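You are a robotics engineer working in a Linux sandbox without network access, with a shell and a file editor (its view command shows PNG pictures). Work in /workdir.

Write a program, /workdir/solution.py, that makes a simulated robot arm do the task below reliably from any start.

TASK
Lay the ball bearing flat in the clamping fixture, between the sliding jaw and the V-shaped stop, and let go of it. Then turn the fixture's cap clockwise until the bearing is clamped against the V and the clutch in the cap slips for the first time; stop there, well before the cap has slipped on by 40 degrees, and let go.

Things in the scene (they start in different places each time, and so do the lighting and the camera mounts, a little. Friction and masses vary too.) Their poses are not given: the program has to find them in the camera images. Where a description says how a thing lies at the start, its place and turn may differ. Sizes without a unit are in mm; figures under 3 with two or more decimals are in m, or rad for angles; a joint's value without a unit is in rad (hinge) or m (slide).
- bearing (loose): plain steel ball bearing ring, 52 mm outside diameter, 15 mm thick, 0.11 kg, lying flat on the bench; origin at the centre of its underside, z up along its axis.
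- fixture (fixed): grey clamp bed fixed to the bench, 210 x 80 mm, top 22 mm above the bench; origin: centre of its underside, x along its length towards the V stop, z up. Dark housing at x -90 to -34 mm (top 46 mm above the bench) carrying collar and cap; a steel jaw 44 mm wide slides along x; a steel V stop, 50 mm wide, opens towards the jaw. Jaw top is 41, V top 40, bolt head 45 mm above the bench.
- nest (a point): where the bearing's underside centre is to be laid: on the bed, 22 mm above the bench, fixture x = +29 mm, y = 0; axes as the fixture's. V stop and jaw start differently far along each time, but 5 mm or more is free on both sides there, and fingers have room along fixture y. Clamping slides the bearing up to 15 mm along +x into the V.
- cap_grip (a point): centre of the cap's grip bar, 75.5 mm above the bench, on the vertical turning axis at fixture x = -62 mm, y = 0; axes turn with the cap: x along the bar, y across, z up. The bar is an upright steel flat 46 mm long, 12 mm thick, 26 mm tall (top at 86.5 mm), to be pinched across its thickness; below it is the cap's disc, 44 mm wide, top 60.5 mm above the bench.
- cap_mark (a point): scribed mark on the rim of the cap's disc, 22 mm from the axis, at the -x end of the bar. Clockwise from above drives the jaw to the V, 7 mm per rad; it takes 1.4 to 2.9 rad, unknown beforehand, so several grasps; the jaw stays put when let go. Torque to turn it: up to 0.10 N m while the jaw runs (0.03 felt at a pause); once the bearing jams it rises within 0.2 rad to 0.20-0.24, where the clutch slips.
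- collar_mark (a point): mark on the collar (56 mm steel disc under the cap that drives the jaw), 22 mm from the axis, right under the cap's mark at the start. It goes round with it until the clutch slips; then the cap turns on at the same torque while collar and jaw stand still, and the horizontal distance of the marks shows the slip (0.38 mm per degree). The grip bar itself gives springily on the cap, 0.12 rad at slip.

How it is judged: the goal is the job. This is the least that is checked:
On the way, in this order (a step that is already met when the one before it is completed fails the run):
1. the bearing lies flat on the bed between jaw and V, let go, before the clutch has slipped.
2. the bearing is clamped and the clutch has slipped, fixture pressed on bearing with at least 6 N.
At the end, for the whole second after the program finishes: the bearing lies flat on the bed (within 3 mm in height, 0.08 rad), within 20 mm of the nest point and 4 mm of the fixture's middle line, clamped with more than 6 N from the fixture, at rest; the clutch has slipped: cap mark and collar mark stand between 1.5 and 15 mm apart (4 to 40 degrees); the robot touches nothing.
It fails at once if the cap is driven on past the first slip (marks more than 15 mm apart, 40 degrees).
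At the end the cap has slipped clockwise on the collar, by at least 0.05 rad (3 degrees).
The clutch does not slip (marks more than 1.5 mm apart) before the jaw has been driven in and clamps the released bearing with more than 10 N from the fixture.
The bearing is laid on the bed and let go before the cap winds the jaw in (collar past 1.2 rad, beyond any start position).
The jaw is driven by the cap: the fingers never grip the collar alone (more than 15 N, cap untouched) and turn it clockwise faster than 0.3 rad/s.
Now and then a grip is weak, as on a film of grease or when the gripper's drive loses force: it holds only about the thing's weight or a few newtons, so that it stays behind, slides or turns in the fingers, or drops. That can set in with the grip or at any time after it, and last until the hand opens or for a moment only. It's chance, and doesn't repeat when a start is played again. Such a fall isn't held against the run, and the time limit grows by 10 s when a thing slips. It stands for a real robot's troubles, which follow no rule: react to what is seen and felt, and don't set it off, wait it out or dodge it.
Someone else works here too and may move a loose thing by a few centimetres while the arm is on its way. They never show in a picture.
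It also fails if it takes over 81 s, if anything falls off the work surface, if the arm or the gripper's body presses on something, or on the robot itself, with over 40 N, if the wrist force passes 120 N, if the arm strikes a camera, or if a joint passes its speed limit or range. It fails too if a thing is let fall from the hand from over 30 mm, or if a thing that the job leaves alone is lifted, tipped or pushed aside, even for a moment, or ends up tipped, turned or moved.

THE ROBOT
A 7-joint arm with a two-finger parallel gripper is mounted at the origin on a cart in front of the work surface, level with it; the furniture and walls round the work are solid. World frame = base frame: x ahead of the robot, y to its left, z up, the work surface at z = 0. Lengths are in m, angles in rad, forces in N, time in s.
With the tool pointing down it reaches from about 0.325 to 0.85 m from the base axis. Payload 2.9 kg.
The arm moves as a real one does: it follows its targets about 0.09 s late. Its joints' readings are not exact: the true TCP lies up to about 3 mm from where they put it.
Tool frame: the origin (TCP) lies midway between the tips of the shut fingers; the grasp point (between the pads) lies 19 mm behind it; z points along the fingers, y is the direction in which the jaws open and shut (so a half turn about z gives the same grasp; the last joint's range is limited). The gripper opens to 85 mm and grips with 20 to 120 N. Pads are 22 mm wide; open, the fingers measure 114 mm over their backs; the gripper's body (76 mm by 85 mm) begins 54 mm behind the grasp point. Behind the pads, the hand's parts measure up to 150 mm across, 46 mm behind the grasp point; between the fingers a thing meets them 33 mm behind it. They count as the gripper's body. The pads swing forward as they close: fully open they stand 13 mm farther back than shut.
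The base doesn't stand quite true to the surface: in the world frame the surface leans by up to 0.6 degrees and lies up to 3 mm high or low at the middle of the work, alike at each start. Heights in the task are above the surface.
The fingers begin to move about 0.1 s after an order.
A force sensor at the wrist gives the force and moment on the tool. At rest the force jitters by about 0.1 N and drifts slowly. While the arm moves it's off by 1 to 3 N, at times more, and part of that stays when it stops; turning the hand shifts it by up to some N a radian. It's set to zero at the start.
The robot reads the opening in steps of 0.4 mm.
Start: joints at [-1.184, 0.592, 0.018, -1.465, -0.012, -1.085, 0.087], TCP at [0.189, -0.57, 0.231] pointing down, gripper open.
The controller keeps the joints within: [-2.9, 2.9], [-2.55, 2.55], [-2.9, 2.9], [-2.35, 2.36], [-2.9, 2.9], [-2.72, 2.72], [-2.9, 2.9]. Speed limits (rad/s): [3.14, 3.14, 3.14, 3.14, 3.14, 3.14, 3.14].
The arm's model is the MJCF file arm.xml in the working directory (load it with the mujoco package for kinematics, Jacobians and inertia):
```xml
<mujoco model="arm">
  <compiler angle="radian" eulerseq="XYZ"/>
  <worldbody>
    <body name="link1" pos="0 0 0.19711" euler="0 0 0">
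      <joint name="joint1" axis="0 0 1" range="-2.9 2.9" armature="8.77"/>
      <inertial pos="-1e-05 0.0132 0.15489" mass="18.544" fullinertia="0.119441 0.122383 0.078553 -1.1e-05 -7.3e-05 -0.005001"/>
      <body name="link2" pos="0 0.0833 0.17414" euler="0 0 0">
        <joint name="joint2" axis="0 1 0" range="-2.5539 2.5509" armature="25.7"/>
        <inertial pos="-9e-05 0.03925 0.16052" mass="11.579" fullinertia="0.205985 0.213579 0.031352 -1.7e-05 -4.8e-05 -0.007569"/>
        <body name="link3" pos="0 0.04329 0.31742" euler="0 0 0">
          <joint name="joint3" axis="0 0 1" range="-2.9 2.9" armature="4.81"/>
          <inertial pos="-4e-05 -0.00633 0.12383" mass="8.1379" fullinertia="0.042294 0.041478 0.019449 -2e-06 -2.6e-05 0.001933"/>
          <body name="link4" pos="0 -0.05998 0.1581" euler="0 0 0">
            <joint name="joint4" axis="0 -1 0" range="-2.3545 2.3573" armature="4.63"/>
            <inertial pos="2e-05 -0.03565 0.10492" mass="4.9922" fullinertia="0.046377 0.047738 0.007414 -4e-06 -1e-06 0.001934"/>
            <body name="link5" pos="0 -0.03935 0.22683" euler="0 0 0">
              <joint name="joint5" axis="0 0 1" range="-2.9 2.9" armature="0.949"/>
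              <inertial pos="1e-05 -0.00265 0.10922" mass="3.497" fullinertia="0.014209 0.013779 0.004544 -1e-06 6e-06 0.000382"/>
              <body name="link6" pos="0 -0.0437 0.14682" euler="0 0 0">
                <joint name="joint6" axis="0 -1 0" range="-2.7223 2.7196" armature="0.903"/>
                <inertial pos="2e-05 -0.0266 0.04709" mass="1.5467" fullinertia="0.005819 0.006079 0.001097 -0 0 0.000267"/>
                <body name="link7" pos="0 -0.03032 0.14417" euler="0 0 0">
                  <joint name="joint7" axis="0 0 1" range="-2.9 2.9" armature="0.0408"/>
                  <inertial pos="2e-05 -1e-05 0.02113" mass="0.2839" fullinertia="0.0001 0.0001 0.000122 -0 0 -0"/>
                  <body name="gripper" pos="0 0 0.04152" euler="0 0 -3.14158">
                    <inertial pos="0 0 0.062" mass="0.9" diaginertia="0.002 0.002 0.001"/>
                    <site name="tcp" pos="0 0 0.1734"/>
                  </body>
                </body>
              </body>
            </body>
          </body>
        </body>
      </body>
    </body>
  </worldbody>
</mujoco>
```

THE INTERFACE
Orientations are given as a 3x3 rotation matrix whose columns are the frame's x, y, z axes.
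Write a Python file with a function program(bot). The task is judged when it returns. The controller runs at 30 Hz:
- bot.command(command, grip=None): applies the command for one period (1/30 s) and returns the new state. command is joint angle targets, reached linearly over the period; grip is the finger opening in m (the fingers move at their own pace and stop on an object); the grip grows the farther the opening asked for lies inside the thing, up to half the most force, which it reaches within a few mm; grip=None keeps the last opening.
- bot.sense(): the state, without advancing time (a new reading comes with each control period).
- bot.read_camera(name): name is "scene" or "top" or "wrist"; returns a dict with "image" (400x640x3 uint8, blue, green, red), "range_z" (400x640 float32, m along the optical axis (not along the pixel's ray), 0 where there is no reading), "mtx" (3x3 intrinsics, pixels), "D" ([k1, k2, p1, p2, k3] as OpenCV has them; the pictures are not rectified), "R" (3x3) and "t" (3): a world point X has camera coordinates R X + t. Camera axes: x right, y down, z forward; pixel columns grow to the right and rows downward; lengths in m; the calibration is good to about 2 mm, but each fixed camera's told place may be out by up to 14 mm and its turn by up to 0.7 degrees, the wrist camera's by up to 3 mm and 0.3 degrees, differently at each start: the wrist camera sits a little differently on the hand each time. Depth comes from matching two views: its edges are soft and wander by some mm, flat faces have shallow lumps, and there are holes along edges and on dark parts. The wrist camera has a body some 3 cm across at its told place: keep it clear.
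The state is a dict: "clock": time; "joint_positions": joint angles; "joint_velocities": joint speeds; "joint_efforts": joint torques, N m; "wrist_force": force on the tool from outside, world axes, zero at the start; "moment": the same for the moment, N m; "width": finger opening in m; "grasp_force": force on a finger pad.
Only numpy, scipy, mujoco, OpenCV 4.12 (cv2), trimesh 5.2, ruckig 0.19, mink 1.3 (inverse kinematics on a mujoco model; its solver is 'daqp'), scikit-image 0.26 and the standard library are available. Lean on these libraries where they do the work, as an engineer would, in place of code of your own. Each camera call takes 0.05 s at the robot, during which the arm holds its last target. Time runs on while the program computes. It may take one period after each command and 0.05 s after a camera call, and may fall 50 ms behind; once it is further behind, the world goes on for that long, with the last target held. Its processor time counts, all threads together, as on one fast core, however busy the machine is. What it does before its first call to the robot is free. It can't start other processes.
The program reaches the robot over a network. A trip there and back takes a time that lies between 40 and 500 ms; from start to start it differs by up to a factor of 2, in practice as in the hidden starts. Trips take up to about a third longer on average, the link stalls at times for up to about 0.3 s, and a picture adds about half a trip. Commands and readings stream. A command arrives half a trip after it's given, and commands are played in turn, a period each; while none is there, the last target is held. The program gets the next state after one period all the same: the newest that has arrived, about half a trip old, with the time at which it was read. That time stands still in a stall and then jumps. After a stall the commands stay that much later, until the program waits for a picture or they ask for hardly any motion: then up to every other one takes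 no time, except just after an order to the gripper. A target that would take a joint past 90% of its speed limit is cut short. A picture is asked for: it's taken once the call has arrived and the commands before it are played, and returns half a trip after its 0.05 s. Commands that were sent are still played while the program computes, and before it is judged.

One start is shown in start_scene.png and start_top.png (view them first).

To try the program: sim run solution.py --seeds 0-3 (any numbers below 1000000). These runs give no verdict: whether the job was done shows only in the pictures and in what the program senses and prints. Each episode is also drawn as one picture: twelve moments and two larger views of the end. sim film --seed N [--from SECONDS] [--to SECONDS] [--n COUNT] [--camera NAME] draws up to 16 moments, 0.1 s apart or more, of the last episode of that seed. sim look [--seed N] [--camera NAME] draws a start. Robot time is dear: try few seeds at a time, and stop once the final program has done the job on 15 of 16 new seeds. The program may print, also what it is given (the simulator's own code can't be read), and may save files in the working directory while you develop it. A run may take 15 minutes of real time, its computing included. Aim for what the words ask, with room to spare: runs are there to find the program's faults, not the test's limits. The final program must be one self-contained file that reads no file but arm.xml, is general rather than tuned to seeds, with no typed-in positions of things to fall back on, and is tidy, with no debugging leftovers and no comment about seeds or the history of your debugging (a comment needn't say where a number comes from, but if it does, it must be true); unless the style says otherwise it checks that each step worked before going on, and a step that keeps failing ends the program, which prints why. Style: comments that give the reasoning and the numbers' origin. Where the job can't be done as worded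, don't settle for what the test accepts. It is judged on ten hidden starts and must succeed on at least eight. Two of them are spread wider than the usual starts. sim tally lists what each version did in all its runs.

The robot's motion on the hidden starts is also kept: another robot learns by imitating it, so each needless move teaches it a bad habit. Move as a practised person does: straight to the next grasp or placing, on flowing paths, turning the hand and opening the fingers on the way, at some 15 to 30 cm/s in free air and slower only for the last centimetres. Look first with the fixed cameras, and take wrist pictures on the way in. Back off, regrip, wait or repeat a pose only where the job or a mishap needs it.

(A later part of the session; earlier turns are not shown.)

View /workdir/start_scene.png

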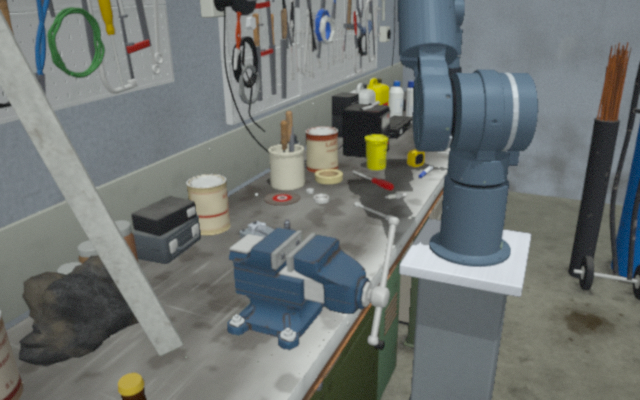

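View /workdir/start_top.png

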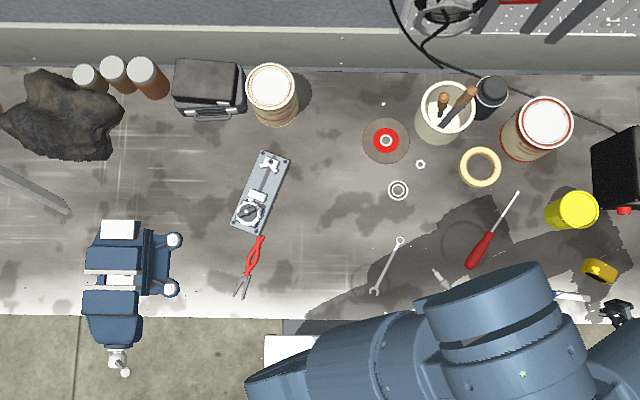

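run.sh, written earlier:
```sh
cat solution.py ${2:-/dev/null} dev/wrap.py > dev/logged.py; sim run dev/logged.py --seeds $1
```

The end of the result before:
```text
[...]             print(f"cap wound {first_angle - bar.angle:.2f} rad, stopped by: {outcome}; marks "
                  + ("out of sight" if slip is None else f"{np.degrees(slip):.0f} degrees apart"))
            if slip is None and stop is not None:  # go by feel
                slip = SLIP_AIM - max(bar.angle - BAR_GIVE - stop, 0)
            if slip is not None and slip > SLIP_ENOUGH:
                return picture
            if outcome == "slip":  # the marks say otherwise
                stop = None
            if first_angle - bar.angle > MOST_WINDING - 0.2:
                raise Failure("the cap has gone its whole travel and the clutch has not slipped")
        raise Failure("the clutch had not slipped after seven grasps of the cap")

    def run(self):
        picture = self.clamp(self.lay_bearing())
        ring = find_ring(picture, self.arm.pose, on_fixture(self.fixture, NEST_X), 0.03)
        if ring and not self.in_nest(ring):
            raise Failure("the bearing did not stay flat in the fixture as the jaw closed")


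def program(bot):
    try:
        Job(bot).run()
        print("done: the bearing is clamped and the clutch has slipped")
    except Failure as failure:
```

```bash
cd /workdir; python - <<'E'
from dev.ed import *
rep('''        """The fingers stand on a thing that thick; the pads' yield takes up to 3 mm off the reading."""
        return -0.006 < self.state["width"] - thickness < 0.003''','''        """The fingers stand on a thing that thick, rather than at the opening that was asked for."""
        # The pads yield, which takes some 3 mm off the reading when they hold by their tips.
        return 0.003 - SQUEEZE < self.state["width"] - thickness < 0.003''')
rep("        while True:\n","        for _ in range(round(3 * MOST_WINDING / WIND_SPEED / DT)):\n")
rep("min(ahead.new_position[0], arm.pose[3])])\n","min(ahead.new_position[0], arm.pose[3])])\n        return \"the hand not turning\", stop\n")
rep("NEAR_SPEED, TOUCH_SPEED = 0.28,","NEAR_SPEED, TOUCH_SPEED = 0.26,")
rep("FREE_SPEED),\n                        (pinch","FREE_SPEED),\n                    (pinch")
rep('''they swing on an arc, 13 mm at full opening."""
''','''13 mm at full opening."""
    # The pads swing on an arc, for which a power law stands in.
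''')
rep("# the seal is sunk, so a plane fitted to the bearing's top lies this high","# height of a plane fitted to the bearing's top, races and seal together")
rep("WIND_SPEED = 0.9\n","WIND_SPEED = 0.9       # slow enough to stop within SLIP_AIM despite some 0.2 s of delay\n")
rep('''        if np.linalg.norm(ring.tilt) > 0.15:  # a leaning ring is pinched on its level diameter
            preferred += wrap(np.arctan2(ring.tilt[1], ring.tilt[0]) - preferred, np.pi)
        heading = best_heading(tcp, np.vstack([things_round(ring, picture, arm.pose), self.tall]), preferred)
''','''        if np.linalg.norm(ring.tilt) > 0.15:  # a leaning ring is pinched on its level diameter
            preferred += wrap(np.arctan2(ring.tilt[1], ring.tilt[0]) - preferred, np.pi)
        obstacles = np.vstack([things_round(ring, picture, arm.pose), self.tall])
        heading = best_heading(tcp, obstacles, preferred)
''')
rep('''        ring = find_ring(picture, self.arm.pose, on_fixture(self.fixture, NEST_X), 0.03)
''','''        # The hand may hide the bearing from here; where it shows, it must still lie as it was laid.
        ring = find_ring(picture, self.arm.pose, on_fixture(self.fixture, NEST_X), 0.03)
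''')
save()
E
cat > dev/inj.py <<'E'

spot_bearing=lambda top:None
_rs=read_slip
def read_slip(*a):
    print('hidden reading',np.degrees(_rs(*a))); return None
E
bash dev/run.sh 26 dev/inj.py
cat > dev/off6.py <<'E'
from dev.u import *
src=open('solution.py').read().replace("    return lags[darkness.argmax()]","    k=darkness.argmax(); d=darkness.copy(); d[max(k-10,0):k+10]=0; print('%.2f/%.2f'%(darkness[k],d.max()),end=' ')\n    return lags[darkness.argmax()]")
G={}; exec(src,G)
for f in sorted(glob.glob('data/run_*')):
    L,P=pickle.load(open(f,'rb'))
    if not L: continue
    p=G['Picture']('wrist',P[-1][1]); h=fk(L[-1][0]); b=G['measure_bar'](p,h[:2]); G['read_slip'](p,b.centre,h[3]+G['wrap'](b.angle-h[3],np.pi))
E
python -m dev.off6
```

```text
seed 26: ran (17.69 s, 0.28 s of it while the program computed)
  peaks (forces smoothed over 0.04 s; joint_speed as a share of its limit): {'wrist_N': 16.9, 'joint_speed': 0.64}
  printed:
    [0.43] the top camera does not show the bearing: searching with the wrist camera
    [9.17] bearing +1.3 mm along and -0.3 mm across from the nest, -0.4 mm above the bed, tilted 0.009 rad
    [16.31] hidden reading 16.0
    [16.31] cap wound 2.66 rad, stopped by: slip; marks out of sight
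    [16.31] bearing +9.1 mm along and -0.2 mm across from the nest, -0.4 mm above the bed, tilted 0.012 rad
    [16.31] done: the bearing is clamped and the clutch has slipped
    data/run_54869.pkl maxFxy 7.7 maxFz 22.1
seed 26 drawn, picture: /workdir/pics/film_59_26.png
1 run
1.11/0.14 1.32/0.01 0.92/0.01 1.42/0.03 1.72/0.01 1.79/0.03 1.40/0.03 1.27/0.10 1.67/0.07 1.97/0.03 1.79/0.05 1.05/0.01 1.21/0.05 1.50/0.05 1.46/0.02 1.37/0.02 1.43/0.02 1.73/0.11 1.19/0.13 1.58/0.01 0.87/0.03 1.01/0.04 1.03/0.13 1.63/0.02 1.47/0.03 1.49/0.01
```

```bash
cd /workdir; md5sum solution.py; sim run solution.py --seeds 5000-5007 2>&1 | tee dev/f1.txt
```

```text
5751af8a06c640b235241c25154e68c9  solution.py
seed 5000: ran (17.3 s, 0.12 s of it while the program computed)
  peaks (forces smoothed over 0.04 s; joint_speed as a share of its limit): {'wrist_N': 18.77, 'joint_speed': 0.62}; upsets: ['bearing was moved 32 mm at 1.8 s']
  printed:
    bearing -0.1 mm along and +0.2 mm across from the nest, -0.3 mm above the bed, tilted 0.014 rad
    cap wound 2.23 rad, stopped by: slip; marks 16 degrees apart
    bearing +4.9 mm along and -1.4 mm across from the nest, -0.2 mm above the bed, tilted 0.019 rad
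    done: the bearing is clamped and the clutch has slipped
seed 5001: ran (18.0 s, 0.19 s of it while the program computed)
  peaks (forces smoothed over 0.04 s; joint_speed as a share of its limit): {'wrist_N': 15.49, 'joint_speed': 0.64}
  printed:
    bearing +0.2 mm along and -0.1 mm across from the nest, -0.6 mm above the bed, tilted 0.022 rad
    cap wound 2.88 rad, stopped by: slip; marks 14 degrees apart
    bearing +9.0 mm along and -0.5 mm across from the nest, -0.6 mm above the bed, tilted 0.013 rad
    done: the bearing is clamped and the clutch has slipped
seed 5002: ran (17.6 s, 0.19 s of it while the program computed)
  peaks (forces smoothed over 0.04 s; joint_speed as a share of its limit): {'wrist_N': 15.94, 'joint_speed': 0.63}; upsets: ['bearing was moved 31 mm at 1.6 s']
  printed:
    bearing -0.2 mm along and -1.6 mm across from the nest, -0.1 mm above the bed, tilted 0.001 rad
    cap wound 2.13 rad, stopped by: slip; marks 20 degrees apart
    bearing +5.9 mm along and -0.9 mm across from the nest, -0.1 mm above the bed, tilted 0.010 rad
    done: the bearing is clamped and the clutch has slipped
seed 5003: ran (17.17 s, 0.14 s of it while the program computed)
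  peaks (forces smoothed over 0.04 s; joint_speed as a share of its limit): {'wrist_N': 20.95, 'joint_speed': 0.63}; upsets: ['bearing was moved 25 mm at 2.0 s']
  printed:
    bearing +0.3 mm along and +0.9 mm across from the nest, -0.1 mm above the bed, tilted 0.016 rad
    cap wound 2.27 rad, stopped by: slip; marks 19 degrees apart
    bearing +7.3 mm along and -1.2 mm across from the nest, +0.1 mm above the bed, tilted 0.012 rad
    done: the bearing is clamped and the clutch has slipped
seed 5004: ran (15.94 s, 0.18 s of it while the program computed)
  peaks (forces smoothed over 0.04 s; joint_speed as a share of its limit): {'wrist_N': 12.62, 'joint_speed': 0.29}
  printed:
    bearing +0.1 mm along and -0.1 mm across from the nest, -0.4 mm above the bed, tilted 0.012 rad
    cap wound 2.36 rad, stopped by: slip; marks out of sight
    done: the bearing is clamped and the clutch has slipped
seed 5005: ran (18.61 s, 0.11 s of it while the program computed)
  peaks (forces smoothed over 0.04 s; joint_speed as a share of its limit): {'wrist_N': 20.72, 'joint_speed': 0.63}
  printed:
    bearing -0.1 mm along and -0.3 mm across from the nest, -0.4 mm above the bed, tilted 0.013 rad
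    cap wound 3.03 rad, stopped by: slip; marks 14 degrees apart
    bearing +9.6 mm along and -0.2 mm across from the nest, -0.4 mm above the bed, tilted 0.010 rad
    done: the bearing is clamped and the clutch has slipped
seed 5006: ran (17.28 s, 0.12 s of it while the program computed)
  peaks (forces smoothed over 0.04 s; joint_speed as a share of its limit): {'wrist_N': 17.33, 'joint_speed': 0.63}
  printed:
    bearing +0.6 mm along and -0.2 mm across from the nest, -0.2 mm above the bed, tilted 0.008 rad
    cap wound 2.42 rad, stopped by: slip; marks 18 degrees apart
    bearing +7.6 mm along and -0.6 mm across from the nest, -0.1 mm above the bed, tilted 0.006 rad
    done: the bearing is clamped and the clutch has slipped
seed 5007: ran (17.29 s, 0.12 s of it while the program computed)
  peaks (forces smoothed over 0.04 s; joint_speed as a share of its limit): {'wrist_N': 12.7, 'joint_speed': 0.64}
  printed:
    bearing -1.5 mm along and -0.3 mm across from the nest, -0.6 mm above the bed, tilted 0.010 rad
    cap wound 2.04 rad, stopped by: slip; marks 22 degrees apart
    bearing +4.3 mm along and -0.8 mm across from the nest, -0.5 mm above the bed, tilted 0.008 rad
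    done: the bearing is clamped and the clutch has slipped
seed 5000 drawn, picture: /workdir/pics/film_67_5000.png
seed 5001 drawn, picture: /workdir/pics/film_67_5001.png
seed 5002 drawn, picture: /workdir/pics/film_67_5002.png
seed 5003 drawn, picture: /workdir/pics/film_67_5003.png
seed 5004 drawn, picture: /workdir/pics/film_67_5004.png
seed 5005 drawn, picture: /workdir/pics/film_67_5005.png
seed 5006 drawn, picture: /workdir/pics/film_67_5006.png
seed 5007 drawn, picture: /workdir/pics/film_67_5007.png
8 run
```

```bash
cd /workdir; sim run solution.py --seeds 5008-5015 2>&1 | tee dev/f2.txt | grep -v drawn; python -c "
import cv2,glob,numpy as np
ims=[]
for s in range(5000,5016):
    im=cv2.imread(sorted(glob.glob(f'pics/film_*_{s}.png'))[-1])[675:,:600]; im=im[0:330,130:470].copy(); im=cv2.resize(im,None,fx=1.3,fy=1.3,interpolation=cv2.INTER_CUBIC); cv2.putText(im,str(s),(5,20),0,.7,(0,255,255),2); ims.append(im)
cv2.imwrite('m.png',np.vstack([np.hstack(ims[i:i+4]) for i in range(0,16,4)]))"
```

View /workdir/m.png

```text
seed 5008: ran (15.83 s, 0.13 s of it while the program computed)
  peaks (forces smoothed over 0.04 s; joint_speed as a share of its limit): {'wrist_N': 16.17, 'joint_speed': 0.29}
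  printed:
    bearing +2.1 mm along and -0.6 mm across from the nest, -0.1 mm above the bed, tilted 0.013 rad
    cap wound 2.30 rad, stopped by: slip; marks out of sight
    done: the bearing is clamped and the clutch has slipped
seed 5009: ran (17.77 s, 0.19 s of it while the program computed)
  peaks (forces smoothed over 0.04 s; joint_speed as a share of its limit): {'wrist_N': 20.25, 'joint_speed': 0.63}; upsets: ['bearing was moved 29 mm at 1.5 s']
  printed:
    bearing +0.0 mm along and -1.3 mm across from the nest, -0.2 mm above the bed, tilted 0.004 rad
    cap wound 2.19 rad, stopped by: slip; marks 18 degrees apart
    bearing +7.2 mm along and -0.2 mm across from the nest, -0.2 mm above the bed, tilted 0.001 rad
    done: the bearing is clamped and the clutch has slipped
seed 5010: ran (17.53 s, 0.14 s of it while the program computed)
  peaks (forces smoothed over 0.04 s; joint_speed as a share of its limit): {'wrist_N': 14.89, 'joint_speed': 0.62}; upsets: ['bearing was moved 34 mm at 1.5 s']
  printed:
    bearing +0.1 mm along and -0.4 mm across from the nest, -0.2 mm above the bed, tilted 0.015 rad
    cap wound 2.57 rad, stopped by: slip; marks 14 degrees apart
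    bearing +9.8 mm along and -0.9 mm across from the nest, -0.1 mm above the bed, tilted 0.015 rad
    done: the bearing is clamped and the clutch has slipped
seed 5011: ran (18.44 s, 0.14 s of it while the program computed)
  peaks (forces smoothed over 0.04 s; joint_speed as a share of its limit): {'wrist_N': 15.87, 'joint_speed': 0.63}
  printed:
    bearing +0.3 mm along and +0.0 mm across from the nest, -0.0 mm above the bed, tilted 0.010 rad
    cap wound 3.04 rad, stopped by: slip; marks 14 degrees apart
    bearing +10.8 mm along and -0.6 mm across from the nest, -0.1 mm above the bed, tilted 0.013 rad
    done: the bearing is clamped and the clutch has slipped
seed 5012: ran (17.28 s, 0.12 s of it while the program computed)
  peaks (forces smoothed over 0.04 s; joint_speed as a share of its limit): {'wrist_N': 19.3, 'joint_speed': 0.63}
  printed:
    bearing +0.1 mm along and -0.2 mm across from the nest, -0.2 mm above the bed, tilted 0.011 rad
    cap wound 2.24 rad, stopped by: slip; marks 21 degrees apart
    bearing +7.1 mm along and -0.7 mm across from the nest, -0.2 mm above the bed, tilted 0.007 rad
    done: the bearing is clamped and the clutch has slipped
seed 5013: ran (20.09 s, 0.11 s of it while the program computed)
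  peaks (forces smoothed over 0.04 s; joint_speed as a share of its limit): {'wrist_N': 15.71, 'joint_speed': 0.62}; upsets: ['bearing was moved 25 mm at 2.0 s']
  printed:
    the bearing slipped out of the fingers
    bearing +20.3 mm along and -332.8 mm across from the nest, -22.0 mm above the bed, tilted 0.007 rad
    bearing -0.3 mm along and +0.6 mm across from the nest, -0.3 mm above the bed, tilted 0.012 rad
    cap wound 2.29 rad, stopped by: slip; marks 18 degrees apart
    bearing +7.0 mm along and -0.6 mm across from the nest, -0.2 mm above the bed, tilted 0.007 rad
    done: the bearing is clamped and the clutch has slipped
seed 5014: ran (17.56 s, 0.16 s of it while the program computed)
  peaks (forces smoothed over 0.04 s; joint_speed as a share of its limit): {'wrist_N': 12.43, 'joint_speed': 0.63}
  printed:
    bearing +0.8 mm along and -0.0 mm across from the nest, -0.3 mm above the bed, tilted 0.006 rad
    cap wound 2.41 rad, stopped by: slip; marks 14 degrees apart
    bearing +9.0 mm along and -1.0 mm across from the nest, -0.3 mm above the bed, tilted 0.006 rad
    done: the bearing is clamped and the clutch has slipped
seed 5015: ran (17.04 s, 0.15 s of it while the program computed)
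  peaks (forces smoothed over 0.04 s; joint_speed as a share of its limit): {'wrist_N': 17.65, 'joint_speed': 0.63}; upsets: ['bearing was moved 31 mm at 1.9 s']
  printed:
    bearing -1.0 mm along and -0.5 mm across from the nest, -0.2 mm above the bed, tilted 0.011 rad
    cap wound 2.28 rad, stopped by: slip; marks 15 degrees apart
    bearing +6.1 mm along and -1.8 mm across from the nest, -0.3 mm above the bed, tilted 0.007 rad
    done: the bearing is clamped and the clutch has slipped
8 run
```

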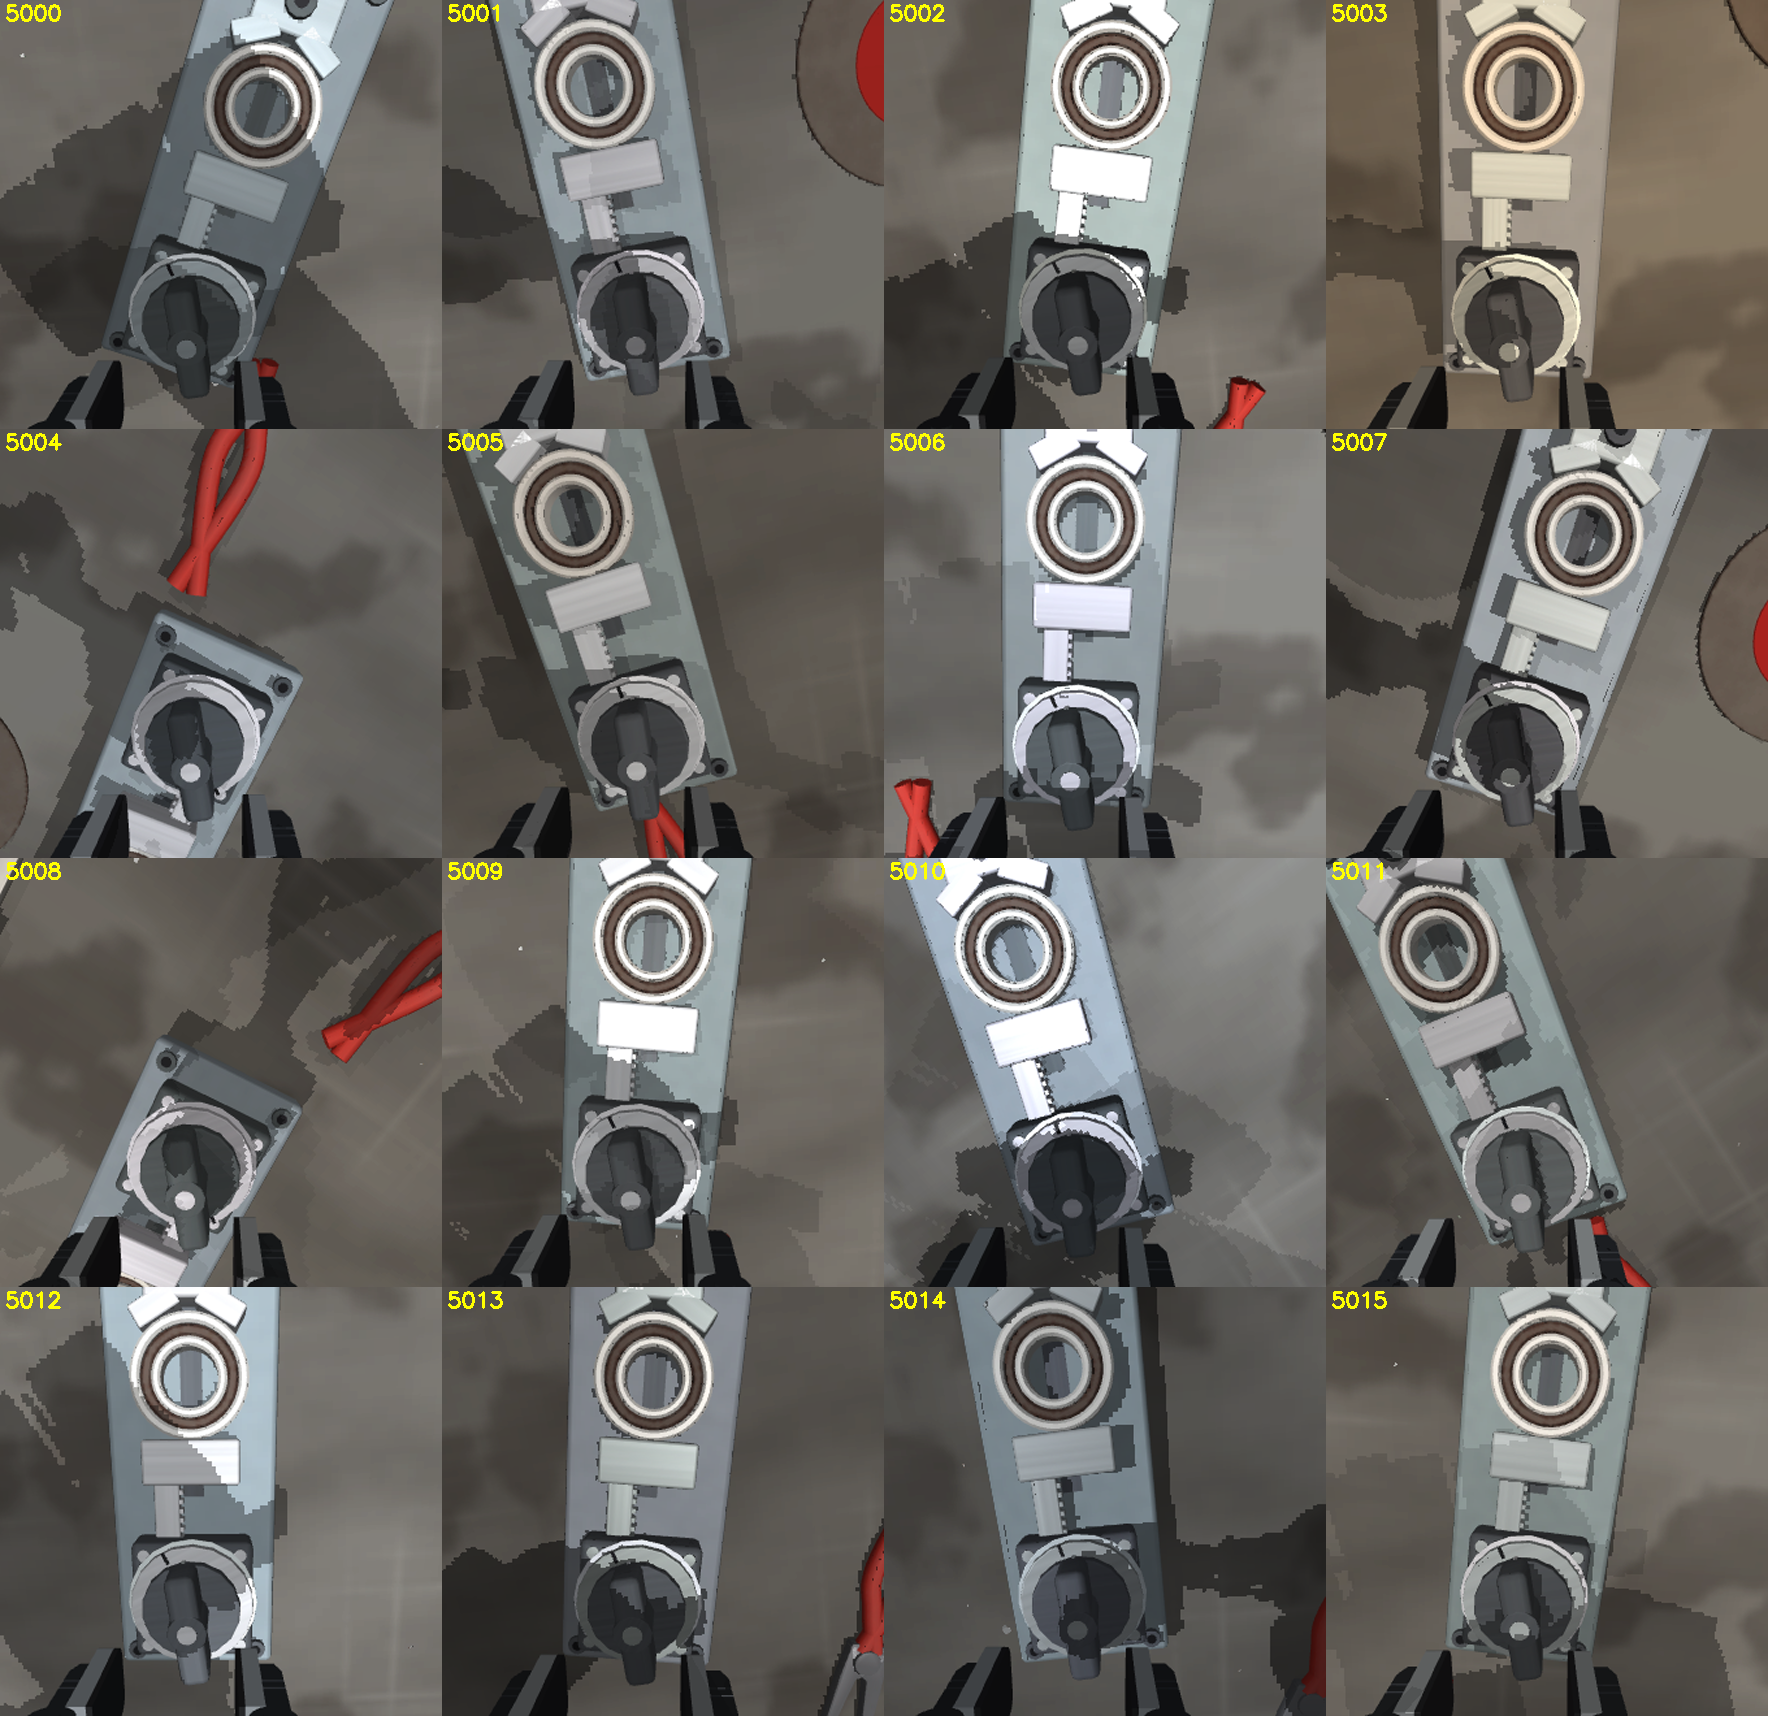

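```bash
cd /workdir; sim film --seed 5004 --from 8 --to 15.5 --n 8 --camera wrist; sim film --seed 5008 --from 8 --to 15.5 --n 8 --camera wrist; python -c "
import cv2,glob,numpy as np
cv2.imwrite('m.png',np.vstack([np.vstack([cv2.imread(glob.glob(f'pics/part_*_{s}.png')[-1]),cv2.imread(glob.glob(f'pics/film_*_{s}.png')[-1])[675:]]) for s in (5004,5008)]))"; sim tally | tail -25; md5sum solution.py; grep -n -i "seed\|debug\|pickle" solution.py
```

View /workdir/m.png

```text
picture: /workdir/pics/part_1_5004.png
picture: /workdir/pics/part_2_5008.png
versions 1-4: 12 runs
version 5, dev/logged.py: 8 runs, on seeds 6-13; peak wrist force 40 N, highest fall 0 mm
version 6, dev/logged.py: 1 runs, on seeds 20; peak wrist force 18 N, highest fall 2 mm
version 7, dev/logged.py: 1 runs, on seeds 21; peak wrist force 20 N, highest fall 3 mm
version 8, dev/logged.py: 1 runs, on seeds 22; peak wrist force 0 N, highest fall 0 mm
version 9, dev/grab.py: 25 runs, on seeds 22,100-123; peak wrist force 0 N, highest fall 0 mm
version 10, dev/logged.py: 6 runs, on seeds 103-104,108,112,114,120; peak wrist force 21 N, highest fall 0 mm
version 11, dev/logged.py: 1 runs, on seeds 22; peak wrist force 34 N, highest fall 0 mm
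version 12, dev/logged.py: 1 runs, on seeds 23; peak wrist force 38 N, highest fall 0 mm
version 13, dev/logged.py: 1 runs, on seeds 24; peak wrist force 16 N, highest fall 3 mm
version 14, dev/logged.py: 1 runs, on seeds 25; peak wrist force 19 N, highest fall 56 mm
version 15, dev/logged.py: 1 runs, on seeds 26; peak wrist force 17 N, highest fall 0 mm
version 16, solution.py as it stands: 16 runs, on seeds 5000-5015; peak wrist force 21 N, highest fall 0 mm
5751af8a06c640b235241c25154e68c9  solution.py
```

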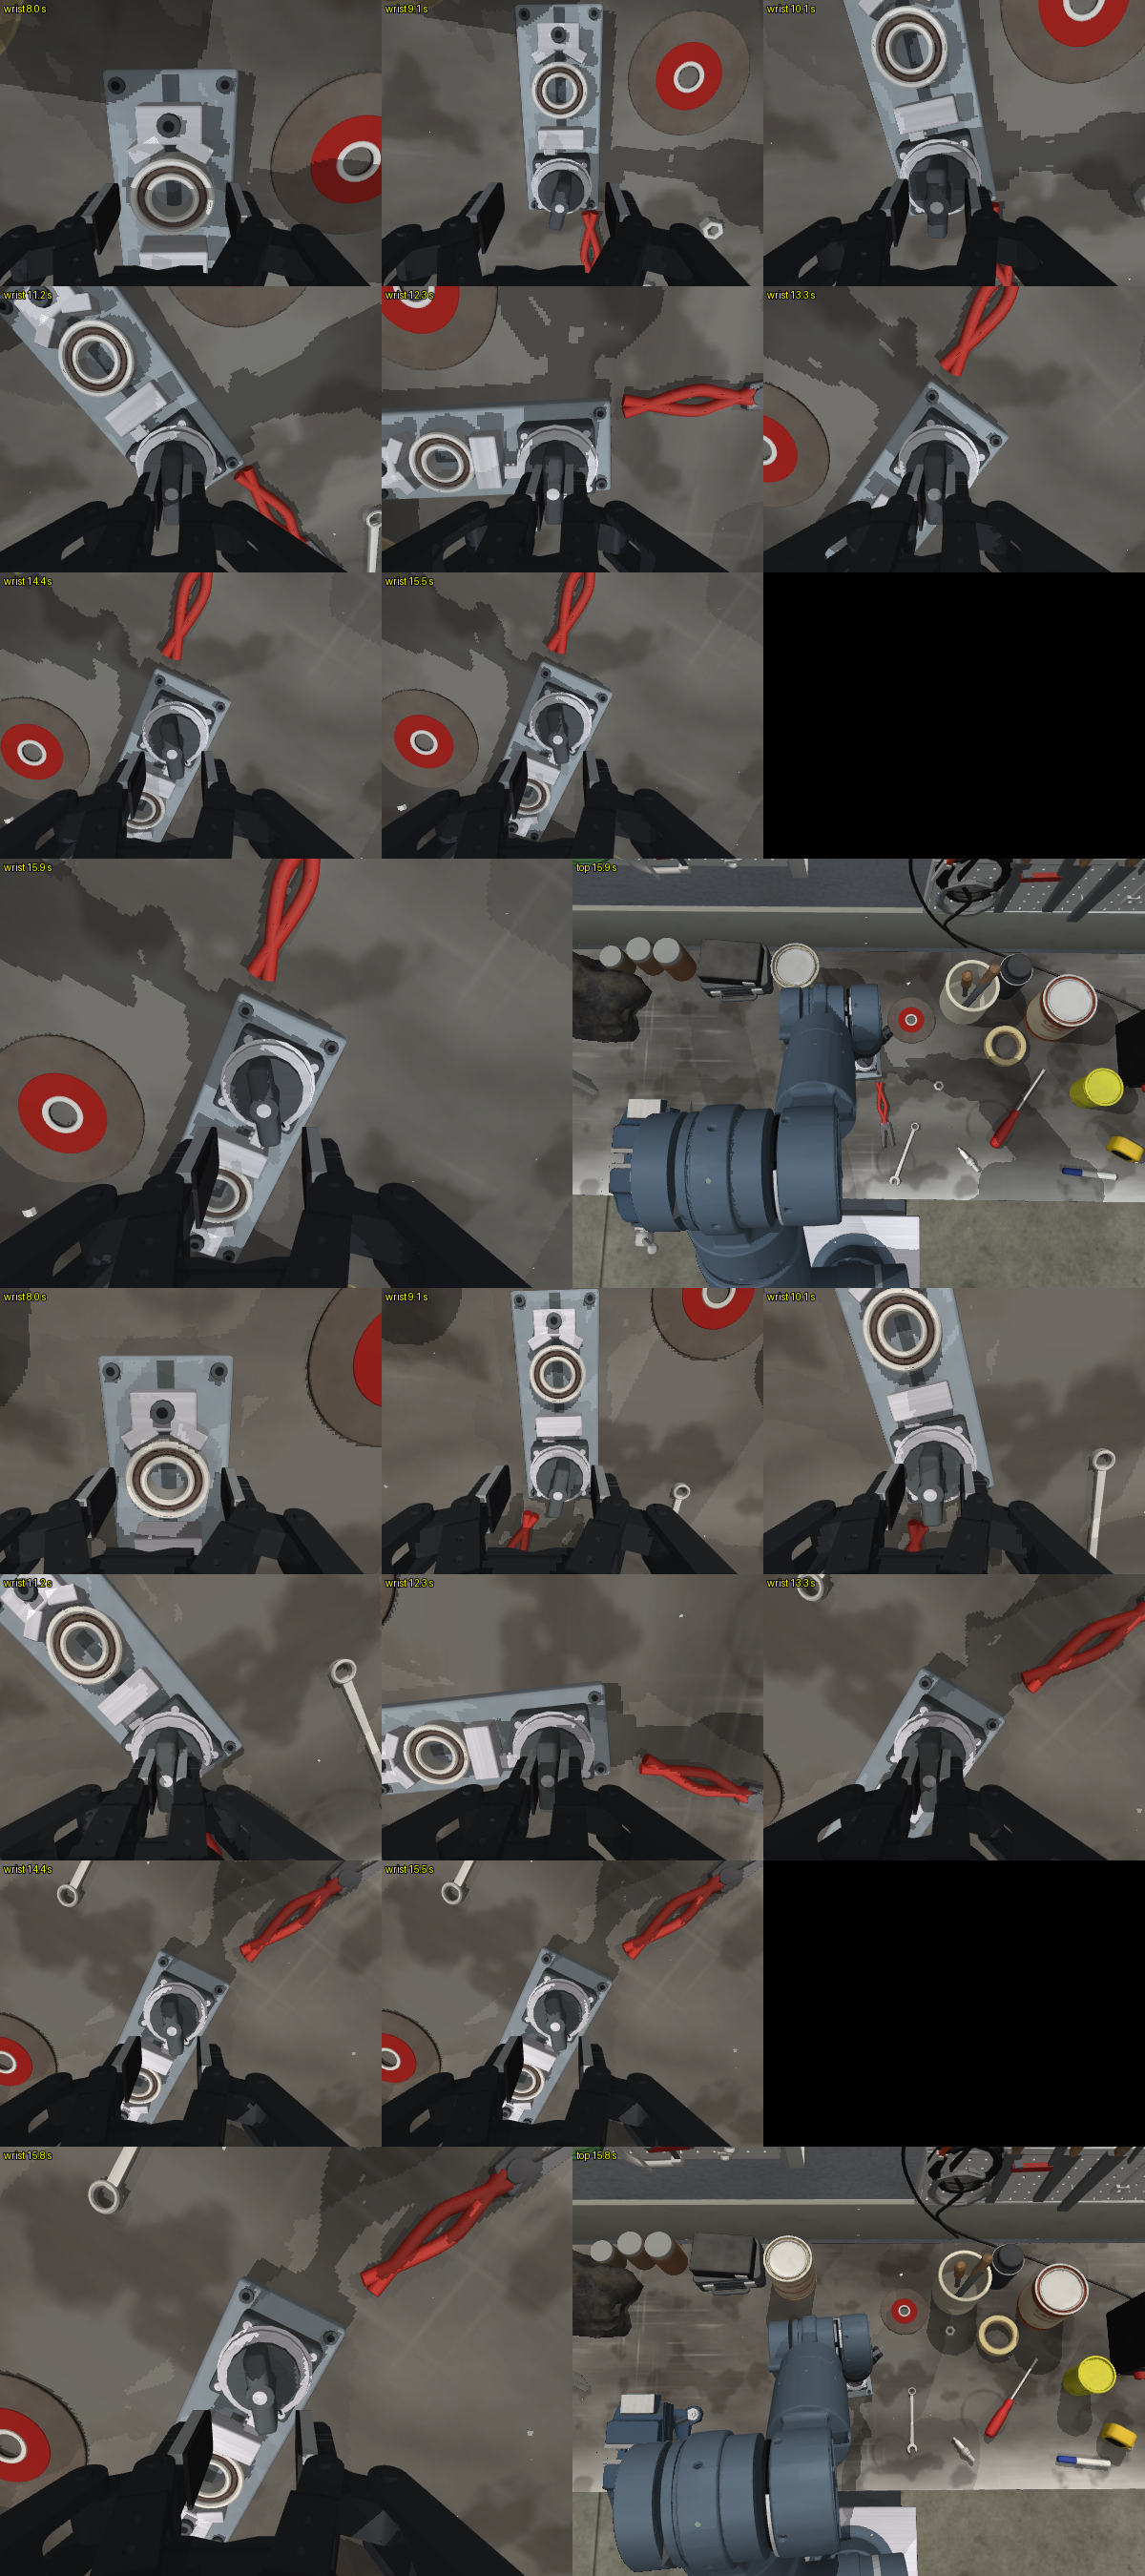

